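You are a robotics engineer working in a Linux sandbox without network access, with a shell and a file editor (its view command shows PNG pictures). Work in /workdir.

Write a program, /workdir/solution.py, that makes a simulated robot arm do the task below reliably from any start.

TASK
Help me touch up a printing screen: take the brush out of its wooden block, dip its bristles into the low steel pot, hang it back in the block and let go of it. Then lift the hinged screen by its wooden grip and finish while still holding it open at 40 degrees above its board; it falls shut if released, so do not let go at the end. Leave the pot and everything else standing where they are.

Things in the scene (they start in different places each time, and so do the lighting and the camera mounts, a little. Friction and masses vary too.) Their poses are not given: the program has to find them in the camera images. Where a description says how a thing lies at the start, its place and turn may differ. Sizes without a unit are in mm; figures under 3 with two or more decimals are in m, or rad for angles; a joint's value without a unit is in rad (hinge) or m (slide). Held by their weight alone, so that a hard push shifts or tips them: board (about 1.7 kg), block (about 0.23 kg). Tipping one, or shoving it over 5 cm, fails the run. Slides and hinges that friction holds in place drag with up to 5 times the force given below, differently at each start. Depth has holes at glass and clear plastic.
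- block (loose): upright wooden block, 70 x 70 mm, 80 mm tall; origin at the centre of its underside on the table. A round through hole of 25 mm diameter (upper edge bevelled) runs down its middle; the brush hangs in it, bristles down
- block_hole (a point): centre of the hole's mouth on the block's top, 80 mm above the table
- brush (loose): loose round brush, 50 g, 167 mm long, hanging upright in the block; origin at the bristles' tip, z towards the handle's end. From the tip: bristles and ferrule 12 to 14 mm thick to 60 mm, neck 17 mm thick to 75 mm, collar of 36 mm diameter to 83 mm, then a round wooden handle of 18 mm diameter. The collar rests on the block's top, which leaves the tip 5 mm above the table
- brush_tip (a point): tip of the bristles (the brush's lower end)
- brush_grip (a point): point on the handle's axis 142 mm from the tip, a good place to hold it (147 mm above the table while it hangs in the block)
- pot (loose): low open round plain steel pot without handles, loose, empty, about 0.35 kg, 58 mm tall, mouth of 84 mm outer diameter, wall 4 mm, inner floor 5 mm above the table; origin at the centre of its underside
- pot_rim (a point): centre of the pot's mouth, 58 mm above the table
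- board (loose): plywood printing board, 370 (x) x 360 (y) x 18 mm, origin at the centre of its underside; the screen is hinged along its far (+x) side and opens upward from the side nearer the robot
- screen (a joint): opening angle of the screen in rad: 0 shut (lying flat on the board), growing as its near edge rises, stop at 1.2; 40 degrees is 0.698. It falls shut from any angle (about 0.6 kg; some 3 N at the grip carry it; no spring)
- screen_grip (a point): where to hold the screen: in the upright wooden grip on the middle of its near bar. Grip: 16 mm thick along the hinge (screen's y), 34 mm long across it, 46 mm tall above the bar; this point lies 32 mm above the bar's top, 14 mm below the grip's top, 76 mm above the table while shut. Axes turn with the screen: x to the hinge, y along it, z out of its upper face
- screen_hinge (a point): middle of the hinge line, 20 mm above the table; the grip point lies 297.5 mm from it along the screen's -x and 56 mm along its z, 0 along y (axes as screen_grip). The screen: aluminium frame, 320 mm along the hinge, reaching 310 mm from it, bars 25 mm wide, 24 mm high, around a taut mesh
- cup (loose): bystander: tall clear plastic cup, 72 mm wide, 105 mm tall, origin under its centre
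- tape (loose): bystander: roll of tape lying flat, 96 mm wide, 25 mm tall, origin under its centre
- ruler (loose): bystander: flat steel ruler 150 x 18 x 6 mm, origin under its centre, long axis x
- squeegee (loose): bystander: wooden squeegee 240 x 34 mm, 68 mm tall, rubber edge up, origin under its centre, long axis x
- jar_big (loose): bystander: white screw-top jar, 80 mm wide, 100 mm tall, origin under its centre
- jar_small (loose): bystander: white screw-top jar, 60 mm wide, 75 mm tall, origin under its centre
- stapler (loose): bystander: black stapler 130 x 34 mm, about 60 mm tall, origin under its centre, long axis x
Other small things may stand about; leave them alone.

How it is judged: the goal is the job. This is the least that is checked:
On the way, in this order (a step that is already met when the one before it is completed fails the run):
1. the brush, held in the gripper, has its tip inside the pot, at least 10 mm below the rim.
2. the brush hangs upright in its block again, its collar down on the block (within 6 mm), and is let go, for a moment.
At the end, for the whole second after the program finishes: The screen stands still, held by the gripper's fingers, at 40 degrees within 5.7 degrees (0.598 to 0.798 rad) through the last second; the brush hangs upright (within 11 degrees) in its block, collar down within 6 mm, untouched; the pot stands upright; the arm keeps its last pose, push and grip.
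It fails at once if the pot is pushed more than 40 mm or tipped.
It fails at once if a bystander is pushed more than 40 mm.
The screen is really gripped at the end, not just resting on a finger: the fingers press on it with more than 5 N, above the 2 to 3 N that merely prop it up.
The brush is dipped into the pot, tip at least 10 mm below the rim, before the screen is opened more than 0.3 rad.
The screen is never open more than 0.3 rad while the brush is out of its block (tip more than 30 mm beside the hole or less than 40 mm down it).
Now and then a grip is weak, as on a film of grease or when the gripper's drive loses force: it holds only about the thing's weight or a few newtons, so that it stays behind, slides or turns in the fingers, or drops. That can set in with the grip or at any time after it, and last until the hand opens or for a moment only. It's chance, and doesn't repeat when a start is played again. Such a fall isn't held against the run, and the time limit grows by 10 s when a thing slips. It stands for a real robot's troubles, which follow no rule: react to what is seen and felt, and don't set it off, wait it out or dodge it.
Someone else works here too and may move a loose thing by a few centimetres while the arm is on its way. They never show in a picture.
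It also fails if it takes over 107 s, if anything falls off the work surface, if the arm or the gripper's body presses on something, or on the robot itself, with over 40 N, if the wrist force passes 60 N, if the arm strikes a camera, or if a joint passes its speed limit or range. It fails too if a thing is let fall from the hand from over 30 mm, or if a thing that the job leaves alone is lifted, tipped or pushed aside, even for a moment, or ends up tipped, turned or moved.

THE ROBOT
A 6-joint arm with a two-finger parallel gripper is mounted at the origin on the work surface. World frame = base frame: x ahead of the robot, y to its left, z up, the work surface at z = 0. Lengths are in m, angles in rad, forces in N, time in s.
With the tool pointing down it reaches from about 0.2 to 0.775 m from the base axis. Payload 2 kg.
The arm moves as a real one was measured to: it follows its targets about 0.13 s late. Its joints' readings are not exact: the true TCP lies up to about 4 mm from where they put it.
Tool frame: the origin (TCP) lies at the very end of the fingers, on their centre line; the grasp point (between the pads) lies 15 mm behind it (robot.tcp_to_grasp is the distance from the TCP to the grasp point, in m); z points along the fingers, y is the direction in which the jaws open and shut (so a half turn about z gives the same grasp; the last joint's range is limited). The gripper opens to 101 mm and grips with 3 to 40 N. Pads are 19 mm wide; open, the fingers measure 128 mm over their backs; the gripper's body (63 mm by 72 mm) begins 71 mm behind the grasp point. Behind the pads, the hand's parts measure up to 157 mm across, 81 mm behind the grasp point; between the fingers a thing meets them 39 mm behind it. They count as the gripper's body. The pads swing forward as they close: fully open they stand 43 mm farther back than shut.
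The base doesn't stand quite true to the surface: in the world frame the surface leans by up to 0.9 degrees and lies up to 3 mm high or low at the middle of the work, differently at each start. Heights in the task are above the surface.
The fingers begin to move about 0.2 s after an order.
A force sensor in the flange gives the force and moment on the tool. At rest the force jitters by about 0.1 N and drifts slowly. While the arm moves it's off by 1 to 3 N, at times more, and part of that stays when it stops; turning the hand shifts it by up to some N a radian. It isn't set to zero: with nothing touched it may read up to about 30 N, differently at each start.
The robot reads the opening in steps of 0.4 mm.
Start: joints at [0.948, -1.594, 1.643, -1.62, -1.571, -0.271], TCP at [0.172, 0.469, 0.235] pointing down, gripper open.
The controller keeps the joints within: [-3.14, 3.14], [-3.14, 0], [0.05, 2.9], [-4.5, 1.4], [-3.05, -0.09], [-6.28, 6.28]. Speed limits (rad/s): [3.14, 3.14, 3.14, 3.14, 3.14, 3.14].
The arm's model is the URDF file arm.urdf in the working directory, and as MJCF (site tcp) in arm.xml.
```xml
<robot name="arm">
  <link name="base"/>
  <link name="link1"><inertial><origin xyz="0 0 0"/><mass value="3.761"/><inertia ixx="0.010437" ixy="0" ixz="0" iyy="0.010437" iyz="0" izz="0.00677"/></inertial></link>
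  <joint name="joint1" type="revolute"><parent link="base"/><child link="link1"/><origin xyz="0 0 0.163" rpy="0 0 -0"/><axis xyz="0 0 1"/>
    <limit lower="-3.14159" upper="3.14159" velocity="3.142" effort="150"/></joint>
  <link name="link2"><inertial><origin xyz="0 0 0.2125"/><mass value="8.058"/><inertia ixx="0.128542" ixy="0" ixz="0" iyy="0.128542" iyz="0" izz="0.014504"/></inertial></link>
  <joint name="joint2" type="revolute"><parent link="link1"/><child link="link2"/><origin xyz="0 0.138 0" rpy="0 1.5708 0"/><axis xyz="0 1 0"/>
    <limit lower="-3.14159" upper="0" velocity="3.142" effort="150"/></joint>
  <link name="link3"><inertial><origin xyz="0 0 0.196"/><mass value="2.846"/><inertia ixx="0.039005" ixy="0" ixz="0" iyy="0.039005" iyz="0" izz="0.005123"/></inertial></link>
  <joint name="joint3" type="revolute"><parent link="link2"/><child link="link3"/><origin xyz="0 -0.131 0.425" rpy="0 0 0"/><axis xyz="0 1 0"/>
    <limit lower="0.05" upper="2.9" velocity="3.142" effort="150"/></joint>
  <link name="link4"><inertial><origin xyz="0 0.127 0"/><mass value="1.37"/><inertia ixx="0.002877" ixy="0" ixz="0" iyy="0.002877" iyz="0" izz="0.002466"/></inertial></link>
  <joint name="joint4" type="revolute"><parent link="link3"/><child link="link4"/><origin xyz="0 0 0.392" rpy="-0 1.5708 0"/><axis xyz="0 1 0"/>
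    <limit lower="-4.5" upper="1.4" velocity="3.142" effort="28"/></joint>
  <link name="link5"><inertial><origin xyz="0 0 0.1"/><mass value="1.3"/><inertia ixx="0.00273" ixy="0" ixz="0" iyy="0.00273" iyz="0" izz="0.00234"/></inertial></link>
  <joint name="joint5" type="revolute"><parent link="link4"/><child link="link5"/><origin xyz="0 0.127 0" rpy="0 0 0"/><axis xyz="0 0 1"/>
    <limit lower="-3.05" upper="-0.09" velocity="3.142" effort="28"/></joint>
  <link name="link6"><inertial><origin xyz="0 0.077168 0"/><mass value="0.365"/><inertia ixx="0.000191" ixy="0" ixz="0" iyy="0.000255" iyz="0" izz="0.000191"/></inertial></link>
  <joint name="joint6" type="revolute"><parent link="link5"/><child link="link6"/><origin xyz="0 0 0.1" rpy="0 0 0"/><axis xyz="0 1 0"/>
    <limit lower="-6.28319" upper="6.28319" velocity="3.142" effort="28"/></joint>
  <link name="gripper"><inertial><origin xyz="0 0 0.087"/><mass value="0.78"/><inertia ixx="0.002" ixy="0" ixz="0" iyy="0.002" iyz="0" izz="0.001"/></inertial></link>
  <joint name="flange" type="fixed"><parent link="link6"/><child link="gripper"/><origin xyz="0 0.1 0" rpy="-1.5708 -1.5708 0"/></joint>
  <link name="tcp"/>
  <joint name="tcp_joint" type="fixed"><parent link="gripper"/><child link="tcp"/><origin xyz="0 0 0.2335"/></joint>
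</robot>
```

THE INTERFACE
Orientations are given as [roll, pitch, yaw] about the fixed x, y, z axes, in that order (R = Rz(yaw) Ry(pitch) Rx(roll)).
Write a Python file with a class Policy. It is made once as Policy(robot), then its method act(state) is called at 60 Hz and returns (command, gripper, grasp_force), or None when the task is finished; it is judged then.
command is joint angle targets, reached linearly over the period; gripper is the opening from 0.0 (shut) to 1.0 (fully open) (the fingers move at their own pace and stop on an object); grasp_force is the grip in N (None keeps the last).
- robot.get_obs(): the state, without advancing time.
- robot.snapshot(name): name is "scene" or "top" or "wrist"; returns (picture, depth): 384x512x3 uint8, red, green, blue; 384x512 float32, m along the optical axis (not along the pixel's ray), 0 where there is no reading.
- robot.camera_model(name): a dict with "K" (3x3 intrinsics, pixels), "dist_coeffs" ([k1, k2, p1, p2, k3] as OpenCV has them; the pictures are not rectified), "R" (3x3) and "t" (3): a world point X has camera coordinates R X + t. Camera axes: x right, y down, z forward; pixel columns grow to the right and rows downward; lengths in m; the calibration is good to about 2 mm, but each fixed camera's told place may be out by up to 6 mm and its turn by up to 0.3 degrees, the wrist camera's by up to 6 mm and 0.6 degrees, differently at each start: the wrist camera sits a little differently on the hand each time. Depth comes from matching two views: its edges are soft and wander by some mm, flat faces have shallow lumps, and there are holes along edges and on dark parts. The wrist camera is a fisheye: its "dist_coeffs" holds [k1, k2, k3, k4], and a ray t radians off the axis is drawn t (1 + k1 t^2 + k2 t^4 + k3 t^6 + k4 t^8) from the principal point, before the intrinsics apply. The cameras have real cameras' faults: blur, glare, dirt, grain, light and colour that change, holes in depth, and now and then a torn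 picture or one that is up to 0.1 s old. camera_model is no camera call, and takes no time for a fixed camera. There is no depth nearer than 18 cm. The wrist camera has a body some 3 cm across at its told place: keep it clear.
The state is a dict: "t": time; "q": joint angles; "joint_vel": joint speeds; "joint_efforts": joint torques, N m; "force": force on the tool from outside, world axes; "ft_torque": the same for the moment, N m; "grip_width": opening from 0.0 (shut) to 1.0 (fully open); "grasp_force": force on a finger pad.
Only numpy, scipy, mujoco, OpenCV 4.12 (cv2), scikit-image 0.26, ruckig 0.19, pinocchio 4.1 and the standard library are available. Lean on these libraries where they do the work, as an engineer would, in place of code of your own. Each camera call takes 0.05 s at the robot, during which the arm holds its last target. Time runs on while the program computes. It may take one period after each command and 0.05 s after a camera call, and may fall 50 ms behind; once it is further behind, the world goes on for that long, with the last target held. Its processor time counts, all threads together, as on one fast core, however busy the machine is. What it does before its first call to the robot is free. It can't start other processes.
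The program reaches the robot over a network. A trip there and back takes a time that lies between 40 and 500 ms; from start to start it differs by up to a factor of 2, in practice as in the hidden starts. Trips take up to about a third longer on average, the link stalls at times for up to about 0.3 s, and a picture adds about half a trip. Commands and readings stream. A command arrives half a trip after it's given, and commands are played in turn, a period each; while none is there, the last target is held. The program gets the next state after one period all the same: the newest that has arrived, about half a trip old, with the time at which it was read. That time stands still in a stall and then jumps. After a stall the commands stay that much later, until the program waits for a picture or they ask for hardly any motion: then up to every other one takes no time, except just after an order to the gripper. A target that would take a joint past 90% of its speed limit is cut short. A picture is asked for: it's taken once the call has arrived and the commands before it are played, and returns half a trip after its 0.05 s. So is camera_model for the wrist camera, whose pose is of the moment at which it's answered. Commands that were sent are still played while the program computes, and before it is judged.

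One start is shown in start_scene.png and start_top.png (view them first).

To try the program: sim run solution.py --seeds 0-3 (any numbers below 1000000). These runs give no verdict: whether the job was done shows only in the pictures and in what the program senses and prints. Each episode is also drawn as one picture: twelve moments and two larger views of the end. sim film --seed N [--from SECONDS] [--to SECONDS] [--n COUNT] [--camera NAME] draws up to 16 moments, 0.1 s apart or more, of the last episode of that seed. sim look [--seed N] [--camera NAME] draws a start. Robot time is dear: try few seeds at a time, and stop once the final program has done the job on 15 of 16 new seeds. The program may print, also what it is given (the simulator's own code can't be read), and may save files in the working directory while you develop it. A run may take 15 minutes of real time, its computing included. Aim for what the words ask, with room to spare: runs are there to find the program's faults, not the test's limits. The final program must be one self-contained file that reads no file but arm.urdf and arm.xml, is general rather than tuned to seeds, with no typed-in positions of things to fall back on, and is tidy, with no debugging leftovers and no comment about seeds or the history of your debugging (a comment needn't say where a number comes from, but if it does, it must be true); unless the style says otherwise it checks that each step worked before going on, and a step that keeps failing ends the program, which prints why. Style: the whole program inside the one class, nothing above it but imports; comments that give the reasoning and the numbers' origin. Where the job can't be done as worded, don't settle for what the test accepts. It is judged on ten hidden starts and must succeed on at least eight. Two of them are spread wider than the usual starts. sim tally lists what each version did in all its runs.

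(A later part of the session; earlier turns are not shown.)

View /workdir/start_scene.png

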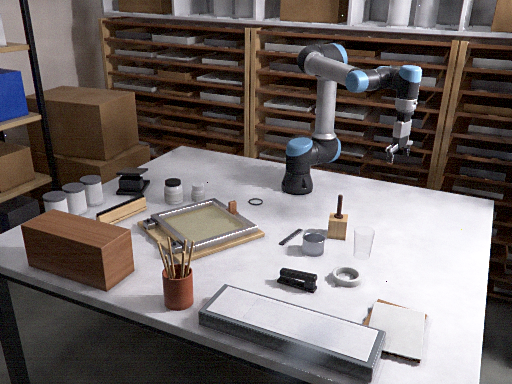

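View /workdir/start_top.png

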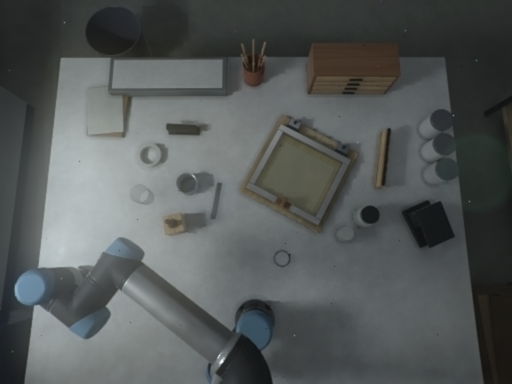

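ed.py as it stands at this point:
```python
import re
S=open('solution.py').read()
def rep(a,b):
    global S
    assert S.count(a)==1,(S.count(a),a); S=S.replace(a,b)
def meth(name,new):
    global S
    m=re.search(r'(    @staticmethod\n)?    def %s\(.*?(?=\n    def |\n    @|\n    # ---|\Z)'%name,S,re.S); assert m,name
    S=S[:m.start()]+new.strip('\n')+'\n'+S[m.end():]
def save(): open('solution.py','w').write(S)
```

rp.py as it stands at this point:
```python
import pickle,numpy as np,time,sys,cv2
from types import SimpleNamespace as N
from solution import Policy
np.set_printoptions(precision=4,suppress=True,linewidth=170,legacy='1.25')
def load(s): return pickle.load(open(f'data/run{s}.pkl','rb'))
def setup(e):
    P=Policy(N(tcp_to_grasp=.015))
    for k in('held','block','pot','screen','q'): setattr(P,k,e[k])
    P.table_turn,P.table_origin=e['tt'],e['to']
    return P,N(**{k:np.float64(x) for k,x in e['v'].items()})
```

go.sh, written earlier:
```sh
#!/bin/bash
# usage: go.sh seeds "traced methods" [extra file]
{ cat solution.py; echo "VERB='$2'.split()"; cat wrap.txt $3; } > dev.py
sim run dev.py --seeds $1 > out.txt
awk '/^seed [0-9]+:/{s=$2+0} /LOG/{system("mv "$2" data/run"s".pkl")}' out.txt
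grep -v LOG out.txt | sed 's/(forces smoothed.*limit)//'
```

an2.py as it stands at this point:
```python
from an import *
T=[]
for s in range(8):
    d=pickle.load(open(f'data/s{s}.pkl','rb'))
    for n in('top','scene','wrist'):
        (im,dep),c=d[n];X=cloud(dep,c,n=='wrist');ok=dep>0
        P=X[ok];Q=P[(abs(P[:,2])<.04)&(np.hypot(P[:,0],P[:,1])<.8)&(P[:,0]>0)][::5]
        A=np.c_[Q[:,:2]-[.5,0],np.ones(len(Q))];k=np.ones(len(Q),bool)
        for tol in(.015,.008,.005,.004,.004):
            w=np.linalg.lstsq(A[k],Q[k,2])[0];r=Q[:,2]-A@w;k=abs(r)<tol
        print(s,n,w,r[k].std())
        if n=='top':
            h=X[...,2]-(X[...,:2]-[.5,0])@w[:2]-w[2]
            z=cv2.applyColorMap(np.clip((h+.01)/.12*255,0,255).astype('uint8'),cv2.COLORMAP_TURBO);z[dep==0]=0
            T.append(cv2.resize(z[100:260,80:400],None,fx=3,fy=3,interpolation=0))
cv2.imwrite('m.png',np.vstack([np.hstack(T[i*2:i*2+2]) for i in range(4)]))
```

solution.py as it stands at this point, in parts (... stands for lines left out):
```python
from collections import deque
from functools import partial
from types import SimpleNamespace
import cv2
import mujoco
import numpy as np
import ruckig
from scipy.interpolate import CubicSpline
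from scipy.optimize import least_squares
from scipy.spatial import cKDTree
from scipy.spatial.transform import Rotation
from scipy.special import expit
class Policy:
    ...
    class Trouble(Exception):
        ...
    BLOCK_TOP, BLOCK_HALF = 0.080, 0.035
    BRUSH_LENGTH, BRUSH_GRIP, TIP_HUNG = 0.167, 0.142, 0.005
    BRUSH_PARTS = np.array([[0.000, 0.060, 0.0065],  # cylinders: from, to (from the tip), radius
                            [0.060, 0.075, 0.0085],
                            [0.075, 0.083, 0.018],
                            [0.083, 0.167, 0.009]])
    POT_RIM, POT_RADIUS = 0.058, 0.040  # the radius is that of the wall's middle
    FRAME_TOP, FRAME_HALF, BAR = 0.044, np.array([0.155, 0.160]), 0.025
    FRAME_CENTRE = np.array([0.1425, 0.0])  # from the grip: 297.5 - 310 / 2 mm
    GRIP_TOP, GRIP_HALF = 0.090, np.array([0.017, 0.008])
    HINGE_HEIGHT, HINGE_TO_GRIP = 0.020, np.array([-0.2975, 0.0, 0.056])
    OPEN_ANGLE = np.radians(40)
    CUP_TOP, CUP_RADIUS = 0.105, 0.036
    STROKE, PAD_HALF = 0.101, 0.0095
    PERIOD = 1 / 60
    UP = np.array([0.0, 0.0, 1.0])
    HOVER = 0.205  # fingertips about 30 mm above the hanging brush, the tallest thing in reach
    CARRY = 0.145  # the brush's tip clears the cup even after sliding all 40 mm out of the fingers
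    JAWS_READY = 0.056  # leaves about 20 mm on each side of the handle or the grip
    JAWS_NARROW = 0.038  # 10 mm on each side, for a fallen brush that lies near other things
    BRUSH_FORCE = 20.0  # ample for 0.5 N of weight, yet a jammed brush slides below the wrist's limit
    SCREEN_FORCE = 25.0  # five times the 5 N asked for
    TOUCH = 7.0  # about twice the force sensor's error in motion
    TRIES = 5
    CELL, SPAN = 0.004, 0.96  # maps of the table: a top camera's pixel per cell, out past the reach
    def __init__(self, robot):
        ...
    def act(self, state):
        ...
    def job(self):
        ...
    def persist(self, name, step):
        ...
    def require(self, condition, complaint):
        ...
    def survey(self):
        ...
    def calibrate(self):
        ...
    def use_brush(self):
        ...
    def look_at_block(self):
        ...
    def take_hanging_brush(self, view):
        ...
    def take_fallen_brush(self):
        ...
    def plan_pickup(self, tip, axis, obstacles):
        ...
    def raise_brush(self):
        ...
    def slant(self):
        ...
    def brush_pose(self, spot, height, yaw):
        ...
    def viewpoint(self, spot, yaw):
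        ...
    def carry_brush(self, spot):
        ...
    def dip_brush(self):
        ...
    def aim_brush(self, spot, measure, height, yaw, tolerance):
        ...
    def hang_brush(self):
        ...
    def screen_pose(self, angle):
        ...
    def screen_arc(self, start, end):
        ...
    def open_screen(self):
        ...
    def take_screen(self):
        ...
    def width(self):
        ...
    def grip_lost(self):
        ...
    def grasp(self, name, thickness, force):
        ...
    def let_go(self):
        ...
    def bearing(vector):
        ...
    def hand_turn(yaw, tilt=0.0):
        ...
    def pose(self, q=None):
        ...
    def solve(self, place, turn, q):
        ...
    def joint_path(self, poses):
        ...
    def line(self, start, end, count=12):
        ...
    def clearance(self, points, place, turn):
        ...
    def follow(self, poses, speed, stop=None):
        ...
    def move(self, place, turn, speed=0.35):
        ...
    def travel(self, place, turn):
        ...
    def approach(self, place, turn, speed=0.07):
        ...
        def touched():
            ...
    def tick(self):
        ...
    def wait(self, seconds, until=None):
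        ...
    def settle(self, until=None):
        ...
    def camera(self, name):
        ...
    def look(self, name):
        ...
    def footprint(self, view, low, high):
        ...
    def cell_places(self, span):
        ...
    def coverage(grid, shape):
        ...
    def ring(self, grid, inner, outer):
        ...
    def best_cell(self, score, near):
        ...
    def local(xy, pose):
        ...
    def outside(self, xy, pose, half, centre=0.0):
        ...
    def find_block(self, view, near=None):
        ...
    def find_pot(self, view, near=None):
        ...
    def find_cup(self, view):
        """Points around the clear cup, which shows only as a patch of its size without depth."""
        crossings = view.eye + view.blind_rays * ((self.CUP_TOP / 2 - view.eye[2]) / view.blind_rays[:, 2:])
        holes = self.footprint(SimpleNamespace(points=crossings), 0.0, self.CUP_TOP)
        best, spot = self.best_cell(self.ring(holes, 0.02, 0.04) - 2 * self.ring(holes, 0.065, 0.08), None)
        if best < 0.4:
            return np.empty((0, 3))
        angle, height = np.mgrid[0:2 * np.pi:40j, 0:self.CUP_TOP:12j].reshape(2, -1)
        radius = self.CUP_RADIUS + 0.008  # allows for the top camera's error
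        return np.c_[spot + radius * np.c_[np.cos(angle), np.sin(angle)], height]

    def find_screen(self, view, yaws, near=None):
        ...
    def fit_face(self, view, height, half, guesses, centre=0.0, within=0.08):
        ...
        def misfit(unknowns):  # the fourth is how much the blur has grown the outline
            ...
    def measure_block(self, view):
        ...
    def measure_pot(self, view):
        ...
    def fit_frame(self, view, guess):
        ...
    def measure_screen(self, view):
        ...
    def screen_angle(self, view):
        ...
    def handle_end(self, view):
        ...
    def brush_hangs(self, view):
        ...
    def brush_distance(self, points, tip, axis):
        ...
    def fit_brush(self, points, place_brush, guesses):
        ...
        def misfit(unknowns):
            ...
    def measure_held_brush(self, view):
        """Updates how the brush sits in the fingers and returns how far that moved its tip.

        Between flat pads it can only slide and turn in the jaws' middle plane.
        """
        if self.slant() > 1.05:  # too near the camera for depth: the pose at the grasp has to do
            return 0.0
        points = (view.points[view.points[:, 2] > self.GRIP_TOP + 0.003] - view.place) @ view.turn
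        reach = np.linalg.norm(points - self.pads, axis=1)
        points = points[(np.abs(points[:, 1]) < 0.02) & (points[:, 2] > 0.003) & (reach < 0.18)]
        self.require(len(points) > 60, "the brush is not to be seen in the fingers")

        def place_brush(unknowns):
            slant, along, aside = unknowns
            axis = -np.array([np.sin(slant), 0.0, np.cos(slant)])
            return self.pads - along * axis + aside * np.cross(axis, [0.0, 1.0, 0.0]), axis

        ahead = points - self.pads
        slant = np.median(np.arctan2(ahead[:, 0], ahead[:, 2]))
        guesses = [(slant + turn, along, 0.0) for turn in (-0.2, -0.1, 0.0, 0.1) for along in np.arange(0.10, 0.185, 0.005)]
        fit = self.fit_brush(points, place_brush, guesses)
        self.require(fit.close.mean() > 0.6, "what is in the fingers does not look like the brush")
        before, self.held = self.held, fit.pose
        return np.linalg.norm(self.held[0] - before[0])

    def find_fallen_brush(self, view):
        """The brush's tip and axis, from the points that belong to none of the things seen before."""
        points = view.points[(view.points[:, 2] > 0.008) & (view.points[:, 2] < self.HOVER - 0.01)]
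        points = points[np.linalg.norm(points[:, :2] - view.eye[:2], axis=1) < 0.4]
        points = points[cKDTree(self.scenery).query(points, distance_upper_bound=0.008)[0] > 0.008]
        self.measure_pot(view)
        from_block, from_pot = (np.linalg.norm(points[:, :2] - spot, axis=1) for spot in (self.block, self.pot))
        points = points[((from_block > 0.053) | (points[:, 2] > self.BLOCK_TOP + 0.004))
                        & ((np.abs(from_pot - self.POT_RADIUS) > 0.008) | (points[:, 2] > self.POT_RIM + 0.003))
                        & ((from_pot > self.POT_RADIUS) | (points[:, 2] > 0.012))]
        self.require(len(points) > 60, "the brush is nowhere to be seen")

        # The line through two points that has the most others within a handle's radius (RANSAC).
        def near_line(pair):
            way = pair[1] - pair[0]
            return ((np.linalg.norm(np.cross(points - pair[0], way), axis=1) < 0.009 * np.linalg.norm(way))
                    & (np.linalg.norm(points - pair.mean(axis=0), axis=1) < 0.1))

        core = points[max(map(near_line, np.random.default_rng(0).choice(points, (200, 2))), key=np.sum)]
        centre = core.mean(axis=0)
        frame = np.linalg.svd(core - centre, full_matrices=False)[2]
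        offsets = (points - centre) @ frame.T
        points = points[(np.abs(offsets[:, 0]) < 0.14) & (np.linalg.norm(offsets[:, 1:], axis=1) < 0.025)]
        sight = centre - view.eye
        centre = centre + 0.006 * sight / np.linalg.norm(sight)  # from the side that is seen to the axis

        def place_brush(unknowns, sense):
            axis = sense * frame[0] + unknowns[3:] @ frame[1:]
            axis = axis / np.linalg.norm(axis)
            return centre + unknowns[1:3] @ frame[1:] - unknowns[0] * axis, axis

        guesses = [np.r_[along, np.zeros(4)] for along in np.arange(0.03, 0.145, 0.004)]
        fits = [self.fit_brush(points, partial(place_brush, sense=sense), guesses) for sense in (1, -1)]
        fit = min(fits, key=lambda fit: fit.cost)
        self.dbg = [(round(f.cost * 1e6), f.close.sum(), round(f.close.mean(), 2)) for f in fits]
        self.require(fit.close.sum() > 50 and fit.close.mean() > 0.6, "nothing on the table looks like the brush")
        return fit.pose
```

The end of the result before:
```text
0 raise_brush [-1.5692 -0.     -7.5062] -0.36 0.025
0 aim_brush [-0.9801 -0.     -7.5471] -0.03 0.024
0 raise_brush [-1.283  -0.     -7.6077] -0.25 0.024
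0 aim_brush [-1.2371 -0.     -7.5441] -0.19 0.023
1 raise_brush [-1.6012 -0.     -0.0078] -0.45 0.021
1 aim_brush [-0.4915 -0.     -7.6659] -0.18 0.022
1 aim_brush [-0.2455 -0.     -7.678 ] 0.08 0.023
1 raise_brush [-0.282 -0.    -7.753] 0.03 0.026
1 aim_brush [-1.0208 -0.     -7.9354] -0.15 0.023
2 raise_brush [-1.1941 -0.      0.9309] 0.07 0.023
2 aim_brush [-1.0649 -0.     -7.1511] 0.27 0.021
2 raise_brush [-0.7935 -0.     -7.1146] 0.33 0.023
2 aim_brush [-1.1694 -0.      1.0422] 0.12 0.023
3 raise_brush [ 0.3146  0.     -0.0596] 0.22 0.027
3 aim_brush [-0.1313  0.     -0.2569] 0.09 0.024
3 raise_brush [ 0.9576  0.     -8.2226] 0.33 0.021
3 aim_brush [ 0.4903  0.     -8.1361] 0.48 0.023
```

```bash
cd /workdir; cat > e2.py <<'E'
from ed import *
meth('fit_brush','''
    def fit_brush(self, points, eye, place_brush, guesses):
        """Fits place_brush(unknowns) -> (tip, axis) to points, starting from the best guess.

        The loss is robust, since soft depth edges scatter stray points behind the brush. The air
        4 mm before each point must be free, or the collar's hidden face would fit just as well.
        """
        air = points + 0.004 * (eye - points) / np.linalg.norm(eye - points, axis=1, keepdims=True)

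        def misfit(unknowns):
            pose = place_brush(unknowns)
            return np.r_[self.brush_distance(points, *pose), np.minimum(self.brush_distance(air, *pose), 0)]

        start = min(guesses, key=lambda guess: np.log1p((misfit(guess) / 0.003) ** 2).sum())
        fit = least_squares(misfit, start, loss="cauchy", f_scale=0.0015, x_scale="jac", max_nfev=25, ftol=1e-4)
        return SimpleNamespace(pose=place_brush(fit.x), cost=fit.cost, close=np.abs(fit.fun[:len(points)]) < 0.003)
''')
rep("self.fit_brush(points, place_brush, guesses)\n","self.fit_brush(points, (view.eye - view.place) @ view.turn, place_brush, guesses)\n")
rep("self.fit_brush(points, partial","self.fit_brush(points, view.eye, partial")
rep("""        guesses = [(slant + turn, along, 0.0) for turn in (-0.2, -0.1, 0.0, 0.1) for along in np.arange(0.10, 0.185, 0.005)]
""","""        guesses = [(angle, along, 0.0) for angle in (self.slant(), slant - 0.2, slant - 0.1, slant)
                   for along in np.arange(0.10, 0.185, 0.004)]
""")
save()
E
python e2.py; python - <<'E'
from rp import *
for s in range(4):
    for e in load(s)[0]:
        if e['holding']=='brush' and e['who']!='dip_brush':
            P,v=setup(e);t=time.process_time();P.measure_held_brush(v);print(s,e['who'],(P.held[0]-e['held'][0])*1e3,np.degrees(P.slant()).round(2),round(time.process_time()-t,3))
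for s in range(8):
    d=pickle.load(open(f'data/s{s}.pkl','rb'))
    P=Policy(N(tcp_to_grasp=.015,snapshot=lambda n:d[n][0],camera_model=lambda n:d[n][1]))
    o=[];bc=P.best_cell
    def f(sc,near):
        r=bc(sc,near);s2=sc.copy();i,j=np.rint((r[1]+P.SPAN)/P.CELL).astype(int);s2[i-12:i+13,j-12:j+13]=0;r2=bc(s2,near);o.append((round(r[0],2),r[1],round(r2[0],2),r2[1]));return r
    P.best_cell=f;list(P.survey());print(*[x for a in o[-3:] for x in a])
E
```

```text
0 raise_brush [-2.064  -0.      0.3278] -0.52 0.047
0 aim_brush [-1.5041 -0.      0.3358] -0.26 0.042
0 raise_brush [-1.7186 -0.      0.2224] -0.4 0.043
0 aim_brush [-1.6233 -0.      0.3533] -0.32 0.042
1 raise_brush [-1.8155 -0.     -0.0148] -0.55 0.029
1 aim_brush [-1.1647 -0.      0.133 ] -0.47 0.028
1 aim_brush [-0.7695 -0.      0.2182] -0.13 0.029
1 raise_brush [-0.7723 -0.      0.1408] -0.18 0.03
1 aim_brush [-1.3785 -0.     -0.0311] -0.29 0.029
2 raise_brush [-1.4231 -0.      0.9412] -0.04 0.03
2 aim_brush [-1.5238 -0.      0.7216] 0.07 0.03
2 raise_brush [-1.3666 -0.      0.7088] 0.07 0.039
2 aim_brush [-1.4059 -0.      1.0243] 0.01 0.039
3 raise_brush [-0.0561  0.     -0.0715] 0.07 0.031
3 aim_brush [-0.4225  0.     -0.2526] -0.02 0.032
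3 raise_brush [ 0.1515  0.     -0.3546] 0.02 0.03
3 aim_brush [-0.1229  0.     -0.2712] 0.19 0.032
1.36 [0.56  0.404] 0.7 [ 0.336 -0.728] 0.57 [0.428 0.308] 0.12 [ 0.032 -0.112] 0.89 [0.456 0.448] 0.39 [ 0.248 -0.112]
1.28 [0.68  0.172] 0.62 [ 0.348 -0.708] 0.62 [0.516 0.404] 0.12 [ 0.348 -0.372] 0.86 [0.472 0.496] 0.35 [ 0.232 -0.112]
1.28 [0.604 0.36 ] 0.6 [-0.132  0.136] 0.51 [0.372 0.228] 0.13 [0.388 0.3  ] 0.9 [0.476 0.444] 0.36 [ 0.216 -0.128]
1.31 [0.536 0.336] 0.63 [ 0.296 -0.684] 0.64 [0.412 0.256] 0.15 [0.732 0.284] 0.85 [0.424 0.448] 0.35 [ 0.208 -0.124]
1.24 [0.592 0.264] 0.69 [ 0.344 -0.716] 0.54 [0.444 0.284] 0.11 [0.732 0.26 ] 0.86 [0.488 0.416] 0.38 [ 0.248 -0.112]
1.28 [0.52  0.236] 0.67 [ 0.332 -0.72 ] 0.57 [0.504 0.368] 0.13 [ 0.344 -0.432] 0.88 [0.452 0.484] 0.36 [ 0.216 -0.112]
1.23 [0.596 0.224] 0.63 [ 0.348 -0.72 ] 0.69 [0.628 0.344] 0.14 [ 0.532 -0.512] 0.87 [0.48  0.468] 0.37 [ 0.228 -0.112]
1.29 [0.552 0.188] 0.71 [ 0.308 -0.712] 0.72 [0.344 0.36 ] 0.12 [ 0.5   -0.548] 0.91 [0.504 0.456] 0.35 [ 0.2  -0.12]
```

```bash
cd /workdir; sed -i 's/if best < 0.4:/if best < 0.5:/' solution.py; ./go.sh 4-11 "measure_held_brush" | cut -c1-200 | grep -v drawn
```

```text
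seed 4: ran (30.66 s, 1.02 s of it while the program computed)
  peaks : {'wrist_N': 1.21, 'joint_speed': 0.5}
  printed:
      16.6 measure_held_brush 0.0012 (array([-0.0012,  0.    ,  0.1271]), array([ 0.0083, -0.    , -1.    ]))
      19.3 measure_held_brush 0.0007 (array([-0.0005,  0.    ,  0.1273]), array([ 0.0016, -0.    , -1.    ]))
      23.7 measure_held_brush 0.0002 (array([-0.0007,  0.    ,  0.1273]), array([ 0.003, -0.   , -1.   ]))
    23.7 s, dipping the brush: there is no room for the hand to lower the brush.
      24.9 measure_held_brush 0.0003 (array([-0.0004,  0.    ,  0.1273]), array([-0.0032, -0.    , -1.    ]))
    24.9 s, dipping the brush: there is no room for the hand to lower the brush.
      26.0 measure_held_brush 0.0002 (array([-0.0006,  0.    ,  0.1271]), array([ 0.0022, -0.    , -1.    ]))
    26.0 s, dipping the brush: there is no room for the hand to lower the brush.
      27.1 measure_held_brush 0.0006 (array([-0.0011,  0.    ,  0.1271]), array([ 0.0056, -0.    , -1.    ]))
    27.1 s, dipping the brush: there is no room for the hand to lower the brush.
      28.2 measure_held_brush 0.0007 (array([-0.0005,  0.    ,  0.1273]), array([ 0.0002, -0.    , -1.    ]))
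    28.2 s, dipping the brush: there is no room for the hand to lower the brush.
    Giving up: dipping the brush failed 5 times.
seed 5: ran (36.72 s, 1.12 s of it while the program computed)
  peaks : {'wrist_N': 1.76, 'joint_speed': 0.49}
  printed:
    16.1 s, dipping the brush: the brush slipped out of the fingers.
      23.5 measure_held_brush 0.0011 (array([-0.001 ,  0.    ,  0.1276]), array([ 0.0055, -0.    , -1.    ]))
      26.3 measure_held_brush 0.0008 (array([-0.0018,  0.    ,  0.1275]), array([ 0.0113, -0.    , -0.9999]))
      30.9 measure_held_brush 0.0008 (array([-0.001 ,  0.    ,  0.1276]), array([ 0.005, -0.   , -1.   ]))
    30.9 s, dipping the brush: there is no room for the hand to lower the brush.
      32.1 measure_held_brush 0.0002 (array([-0.0011,  0.    ,  0.1275]), array([ 0.0077, -0.    , -1.    ]))
    32.1 s, dipping the brush: there is no room for the hand to lower the brush.
      33.2 measure_held_brush 0.0003 (array([-0.0009,  0.    ,  0.1276]), array([ 0.0027, -0.    , -1.    ]))
    33.2 s, dipping the brush: there is no room for the hand to lower the brush.
      34.3 measure_held_brush 0.0002 (array([-0.0007,  0.    ,  0.1275]), array([ 0.0036, -0.    , -1.    ]))
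    34.3 s, dipping the brush: there is no room for the hand to lower the brush.
    Giving up: dipping the brush failed 5 times.
seed 6: ran (46.91 s, 1.42 s of it while the program computed)
  peaks : {'wrist_N': 5.96, 'joint_speed': 0.5}
  printed:
      16.6 measure_held_brush 0.0011 (array([-0.001 ,  0.    ,  0.1275]), array([ 0.0012, -0.    , -1.    ]))
      19.2 measure_held_brush 0.0003 (array([-0.0013,  0.    ,  0.1274]), array([ 0.0009, -0.    , -1.    ]))
      23.6 measure_held_brush 0.0001 (array([-0.0013,  0.    ,  0.1275]), array([ 0.0021, -0.    , -1.    ]))
      26.2 measure_held_brush 0.0008 (array([-0.0005,  0.    ,  0.1275]), array([-0.0094, -0.    , -1.    ]))
    Done: holding the screen at 39.8 degrees with 23 N.
seed 7: ran (29.47 s, 1.06 s of it while the program computed)
  peaks : {'wrist_N': 1.72, 'joint_speed': 0.5}
  printed:
      15.9 measure_held_brush 0.0016 (array([-0.0015,  0.    ,  0.1274]), array([ 0.0113, -0.    , -0.9999]))
      18.9 measure_held_brush 0.0002 (array([-0.0014,  0.    ,  0.1274]), array([ 0.0088, -0.    , -1.    ]))
      23.1 measure_held_brush 0.0 (array([-0.0014,  0.    ,  0.1274]), array([ 0.0078, -0.    , -1.    ]))
    23.1 s, dipping the brush: there is no room for the hand to lower the brush.
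      24.2 measure_held_brush 0.0002 (array([-0.0011,  0.    ,  0.1274]), array([ 0.0057, -0.    , -1.    ]))
    24.2 s, dipping the brush: there is no room for the hand to lower the brush.
      25.3 measure_held_brush 0.0005 (array([-0.0007,  0.    ,  0.1275]), array([ 0.0009, -0.    , -1.    ]))
    25.3 s, dipping the brush: there is no room for the hand to lower the brush.
      26.3 measure_held_brush 0.0004 (array([-0.0011,  0.    ,  0.1274]), array([ 0.0048, -0.    , -1.    ]))
    26.3 s, dipping the brush: there is no room for the hand to lower the brush.
      27.2 measure_held_brush 0.0 (array([-0.0011,  0.    ,  0.1274]), array([ 0.0045, -0.    , -1.    ]))
    27.2 s, dipping the brush: there is no room for the hand to lower the brush.
    Giving up: dipping the brush failed 5 times.
seed 8: ran (31.3 s, 0.99 s of it while the program computed)
  peaks : {'wrist_N': 2.45, 'joint_speed': 0.5}
  printed:
      16.6 measure_held_brush 0.0002 (array([-0.    ,  0.    ,  0.1272]), array([ 0., -0., -1.]))
      19.5 measure_held_brush 0.0002 (array([-0.0002,  0.    ,  0.1274]), array([ 0.0003, -0.    , -1.    ]))
      24.1 measure_held_brush 0.0004 (array([-0.0006,  0.    ,  0.1273]), array([ 0.0055, -0.    , -1.    ]))
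    24.1 s, dipping the brush: there is no room for the hand to lower the brush.
      25.2 measure_held_brush 0.0008 (array([0.0002, 0.    , 0.1273]), array([-0.0026, -0.    , -1.    ]))
    25.2 s, dipping the brush: there is no room for the hand to lower the brush.
      26.3 measure_held_brush 0.0002 (array([0.0005, 0.    , 0.1274]), array([-0.005, -0.   , -1.   ]))
    26.3 s, dipping the brush: there is no room for the hand to lower the brush.
      27.6 measure_held_brush 0.0003 (array([0.0001, 0.    , 0.1274]), array([-0.0028, -0.    , -1.    ]))
    27.6 s, dipping the brush: there is no room for the hand to lower the brush.
      28.8 measure_held_brush 0.0002 (array([-0.    ,  0.    ,  0.1274]), array([-0.0002, -0.    , -1.    ]))
    28.8 s, dipping the brush: there is no room for the hand to lower the brush.
    Giving up: dipping the brush failed 5 times.
seed 9: ran (27.73 s, 1.18 s of it while the program computed)
  peaks : {'wrist_N': 1.63, 'joint_speed': 0.5}
  printed:
      14.8 measure_held_brush 0.0014 (array([-0.0012,  0.    ,  0.1276]), array([ 0.0038, -0.    , -1.    ]))
      17.4 measure_held_brush 0.0005 (array([-0.0017,  0.    ,  0.1275]), array([ 0.0077, -0.    , -1.    ]))
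      21.6 measure_held_brush 0.0003 (array([-0.0014,  0.    ,  0.1276]), array([ 0.0063, -0.    , -1.    ]))
    21.6 s, dipping the brush: there is no room for the hand to lower the brush.
      22.7 measure_held_brush 0.0002 (array([-0.0016,  0.    ,  0.1275]), array([ 0.0073, -0.    , -1.    ]))
    22.7 s, dipping the brush: there is no room for the hand to lower the brush.
      23.6 measure_held_brush 0.0006 (array([-0.001 ,  0.    ,  0.1276]), array([ 0.0001, -0.    , -1.    ]))
    23.6 s, dipping the brush: there is no room for the hand to lower the brush.
      24.5 measure_held_brush 0.0004 (array([-0.0014,  0.    ,  0.1275]), array([ 0.0056, -0.    , -1.    ]))
    24.5 s, dipping the brush: there is no room for the hand to lower the brush.
      25.5 measure_held_brush 0.0004 (array([-0.001 ,  0.    ,  0.1276]), array([ 0.0017, -0.    , -1.    ]))
    25.5 s, dipping the brush: there is no room for the hand to lower the brush.
    Giving up: dipping the brush failed 5 times.
seed 10: ran (28.09 s, 1.53 s of it while the program computed)
  peaks : {'wrist_N': 1.91, 'joint_speed': 0.5}
  printed:
      15.0 measure_held_brush 0.0026 (array([-0.0026,  0.    ,  0.1271]), array([ 0.0052, -0.    , -1.    ]))
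      18.0 measure_held_brush 0.0002 (array([-0.0027,  0.    ,  0.1269]), array([ 0.0061, -0.    , -1.    ]))
      22.2 measure_held_brush 0.0001 (array([-0.0028,  0.    ,  0.1269]), array([ 0.0063, -0.    , -1.    ]))
    22.2 s, dipping the brush: there is no room for the hand to lower the brush.
      23.1 measure_held_brush 0.0001 (array([-0.003 ,  0.    ,  0.1268]), array([ 0.0078, -0.    , -1.    ]))
    23.1 s, dipping the brush: there is no room for the hand to lower the brush.
      24.0 measure_held_brush 0.0005 (array([-0.0025,  0.    ,  0.127 ]), array([ 0.004, -0.   , -1.   ]))
    24.0 s, dipping the brush: there is no room for the hand to lower the brush.
      25.0 measure_held_brush 0.0003 (array([-0.0029,  0.    ,  0.127 ]), array([ 0.0073, -0.    , -1.    ]))
    25.0 s, dipping the brush: there is no room for the hand to lower the brush.
      26.0 measure_held_brush 0.0006 (array([-0.0034,  0.    ,  0.1269]), array([ 0.0129, -0.    , -0.9999]))
    26.0 s, dipping the brush: there is no room for the hand to lower the brush.
    Giving up: dipping the brush failed 5 times.
seed 11: ran (29.19 s, 1.31 s of it while the program computed)
  peaks : {'wrist_N': 1.83, 'joint_speed': 0.5}
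  printed:
      15.4 measure_held_brush 0.0005 (array([-0.0005,  0.    ,  0.1271]), array([ 0.0018, -0.    , -1.    ]))
      18.4 measure_held_brush 0.0002 (array([-0.0006,  0.    ,  0.1272]), array([ 0.0039, -0.    , -1.    ]))
      22.9 measure_held_brush 0.0002 (array([-0.0007,  0.    ,  0.127 ]), array([ 0.0047, -0.    , -1.    ]))
    22.9 s, dipping the brush: there is no room for the hand to lower the brush.
      24.0 measure_held_brush 0.0001 (array([-0.0006,  0.    ,  0.1271]), array([ 0.0038, -0.    , -1.    ]))
    24.0 s, dipping the brush: there is no room for the hand to lower the brush.
      24.9 measure_held_brush 0.0003 (array([-0.0009,  0.    ,  0.1271]), array([ 0.0058, -0.    , -1.    ]))
    24.9 s, dipping the brush: there is no room for the hand to lower the brush.
      25.9 measure_held_brush 0.0004 (array([-0.0005,  0.    ,  0.1271]), array([ 0.0034, -0.    , -1.    ]))
    25.9 s, dipping the brush: there is no room for the hand to lower the brush.
      26.9 measure_held_brush 0.0002 (array([-0.0004,  0.    ,  0.1271]), array([-0.0001, -0.    , -1.    ]))
    26.9 s, dipping the brush: there is no room for the hand to lower the brush.
    Giving up: dipping the brush failed 5 times.
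8 run
```

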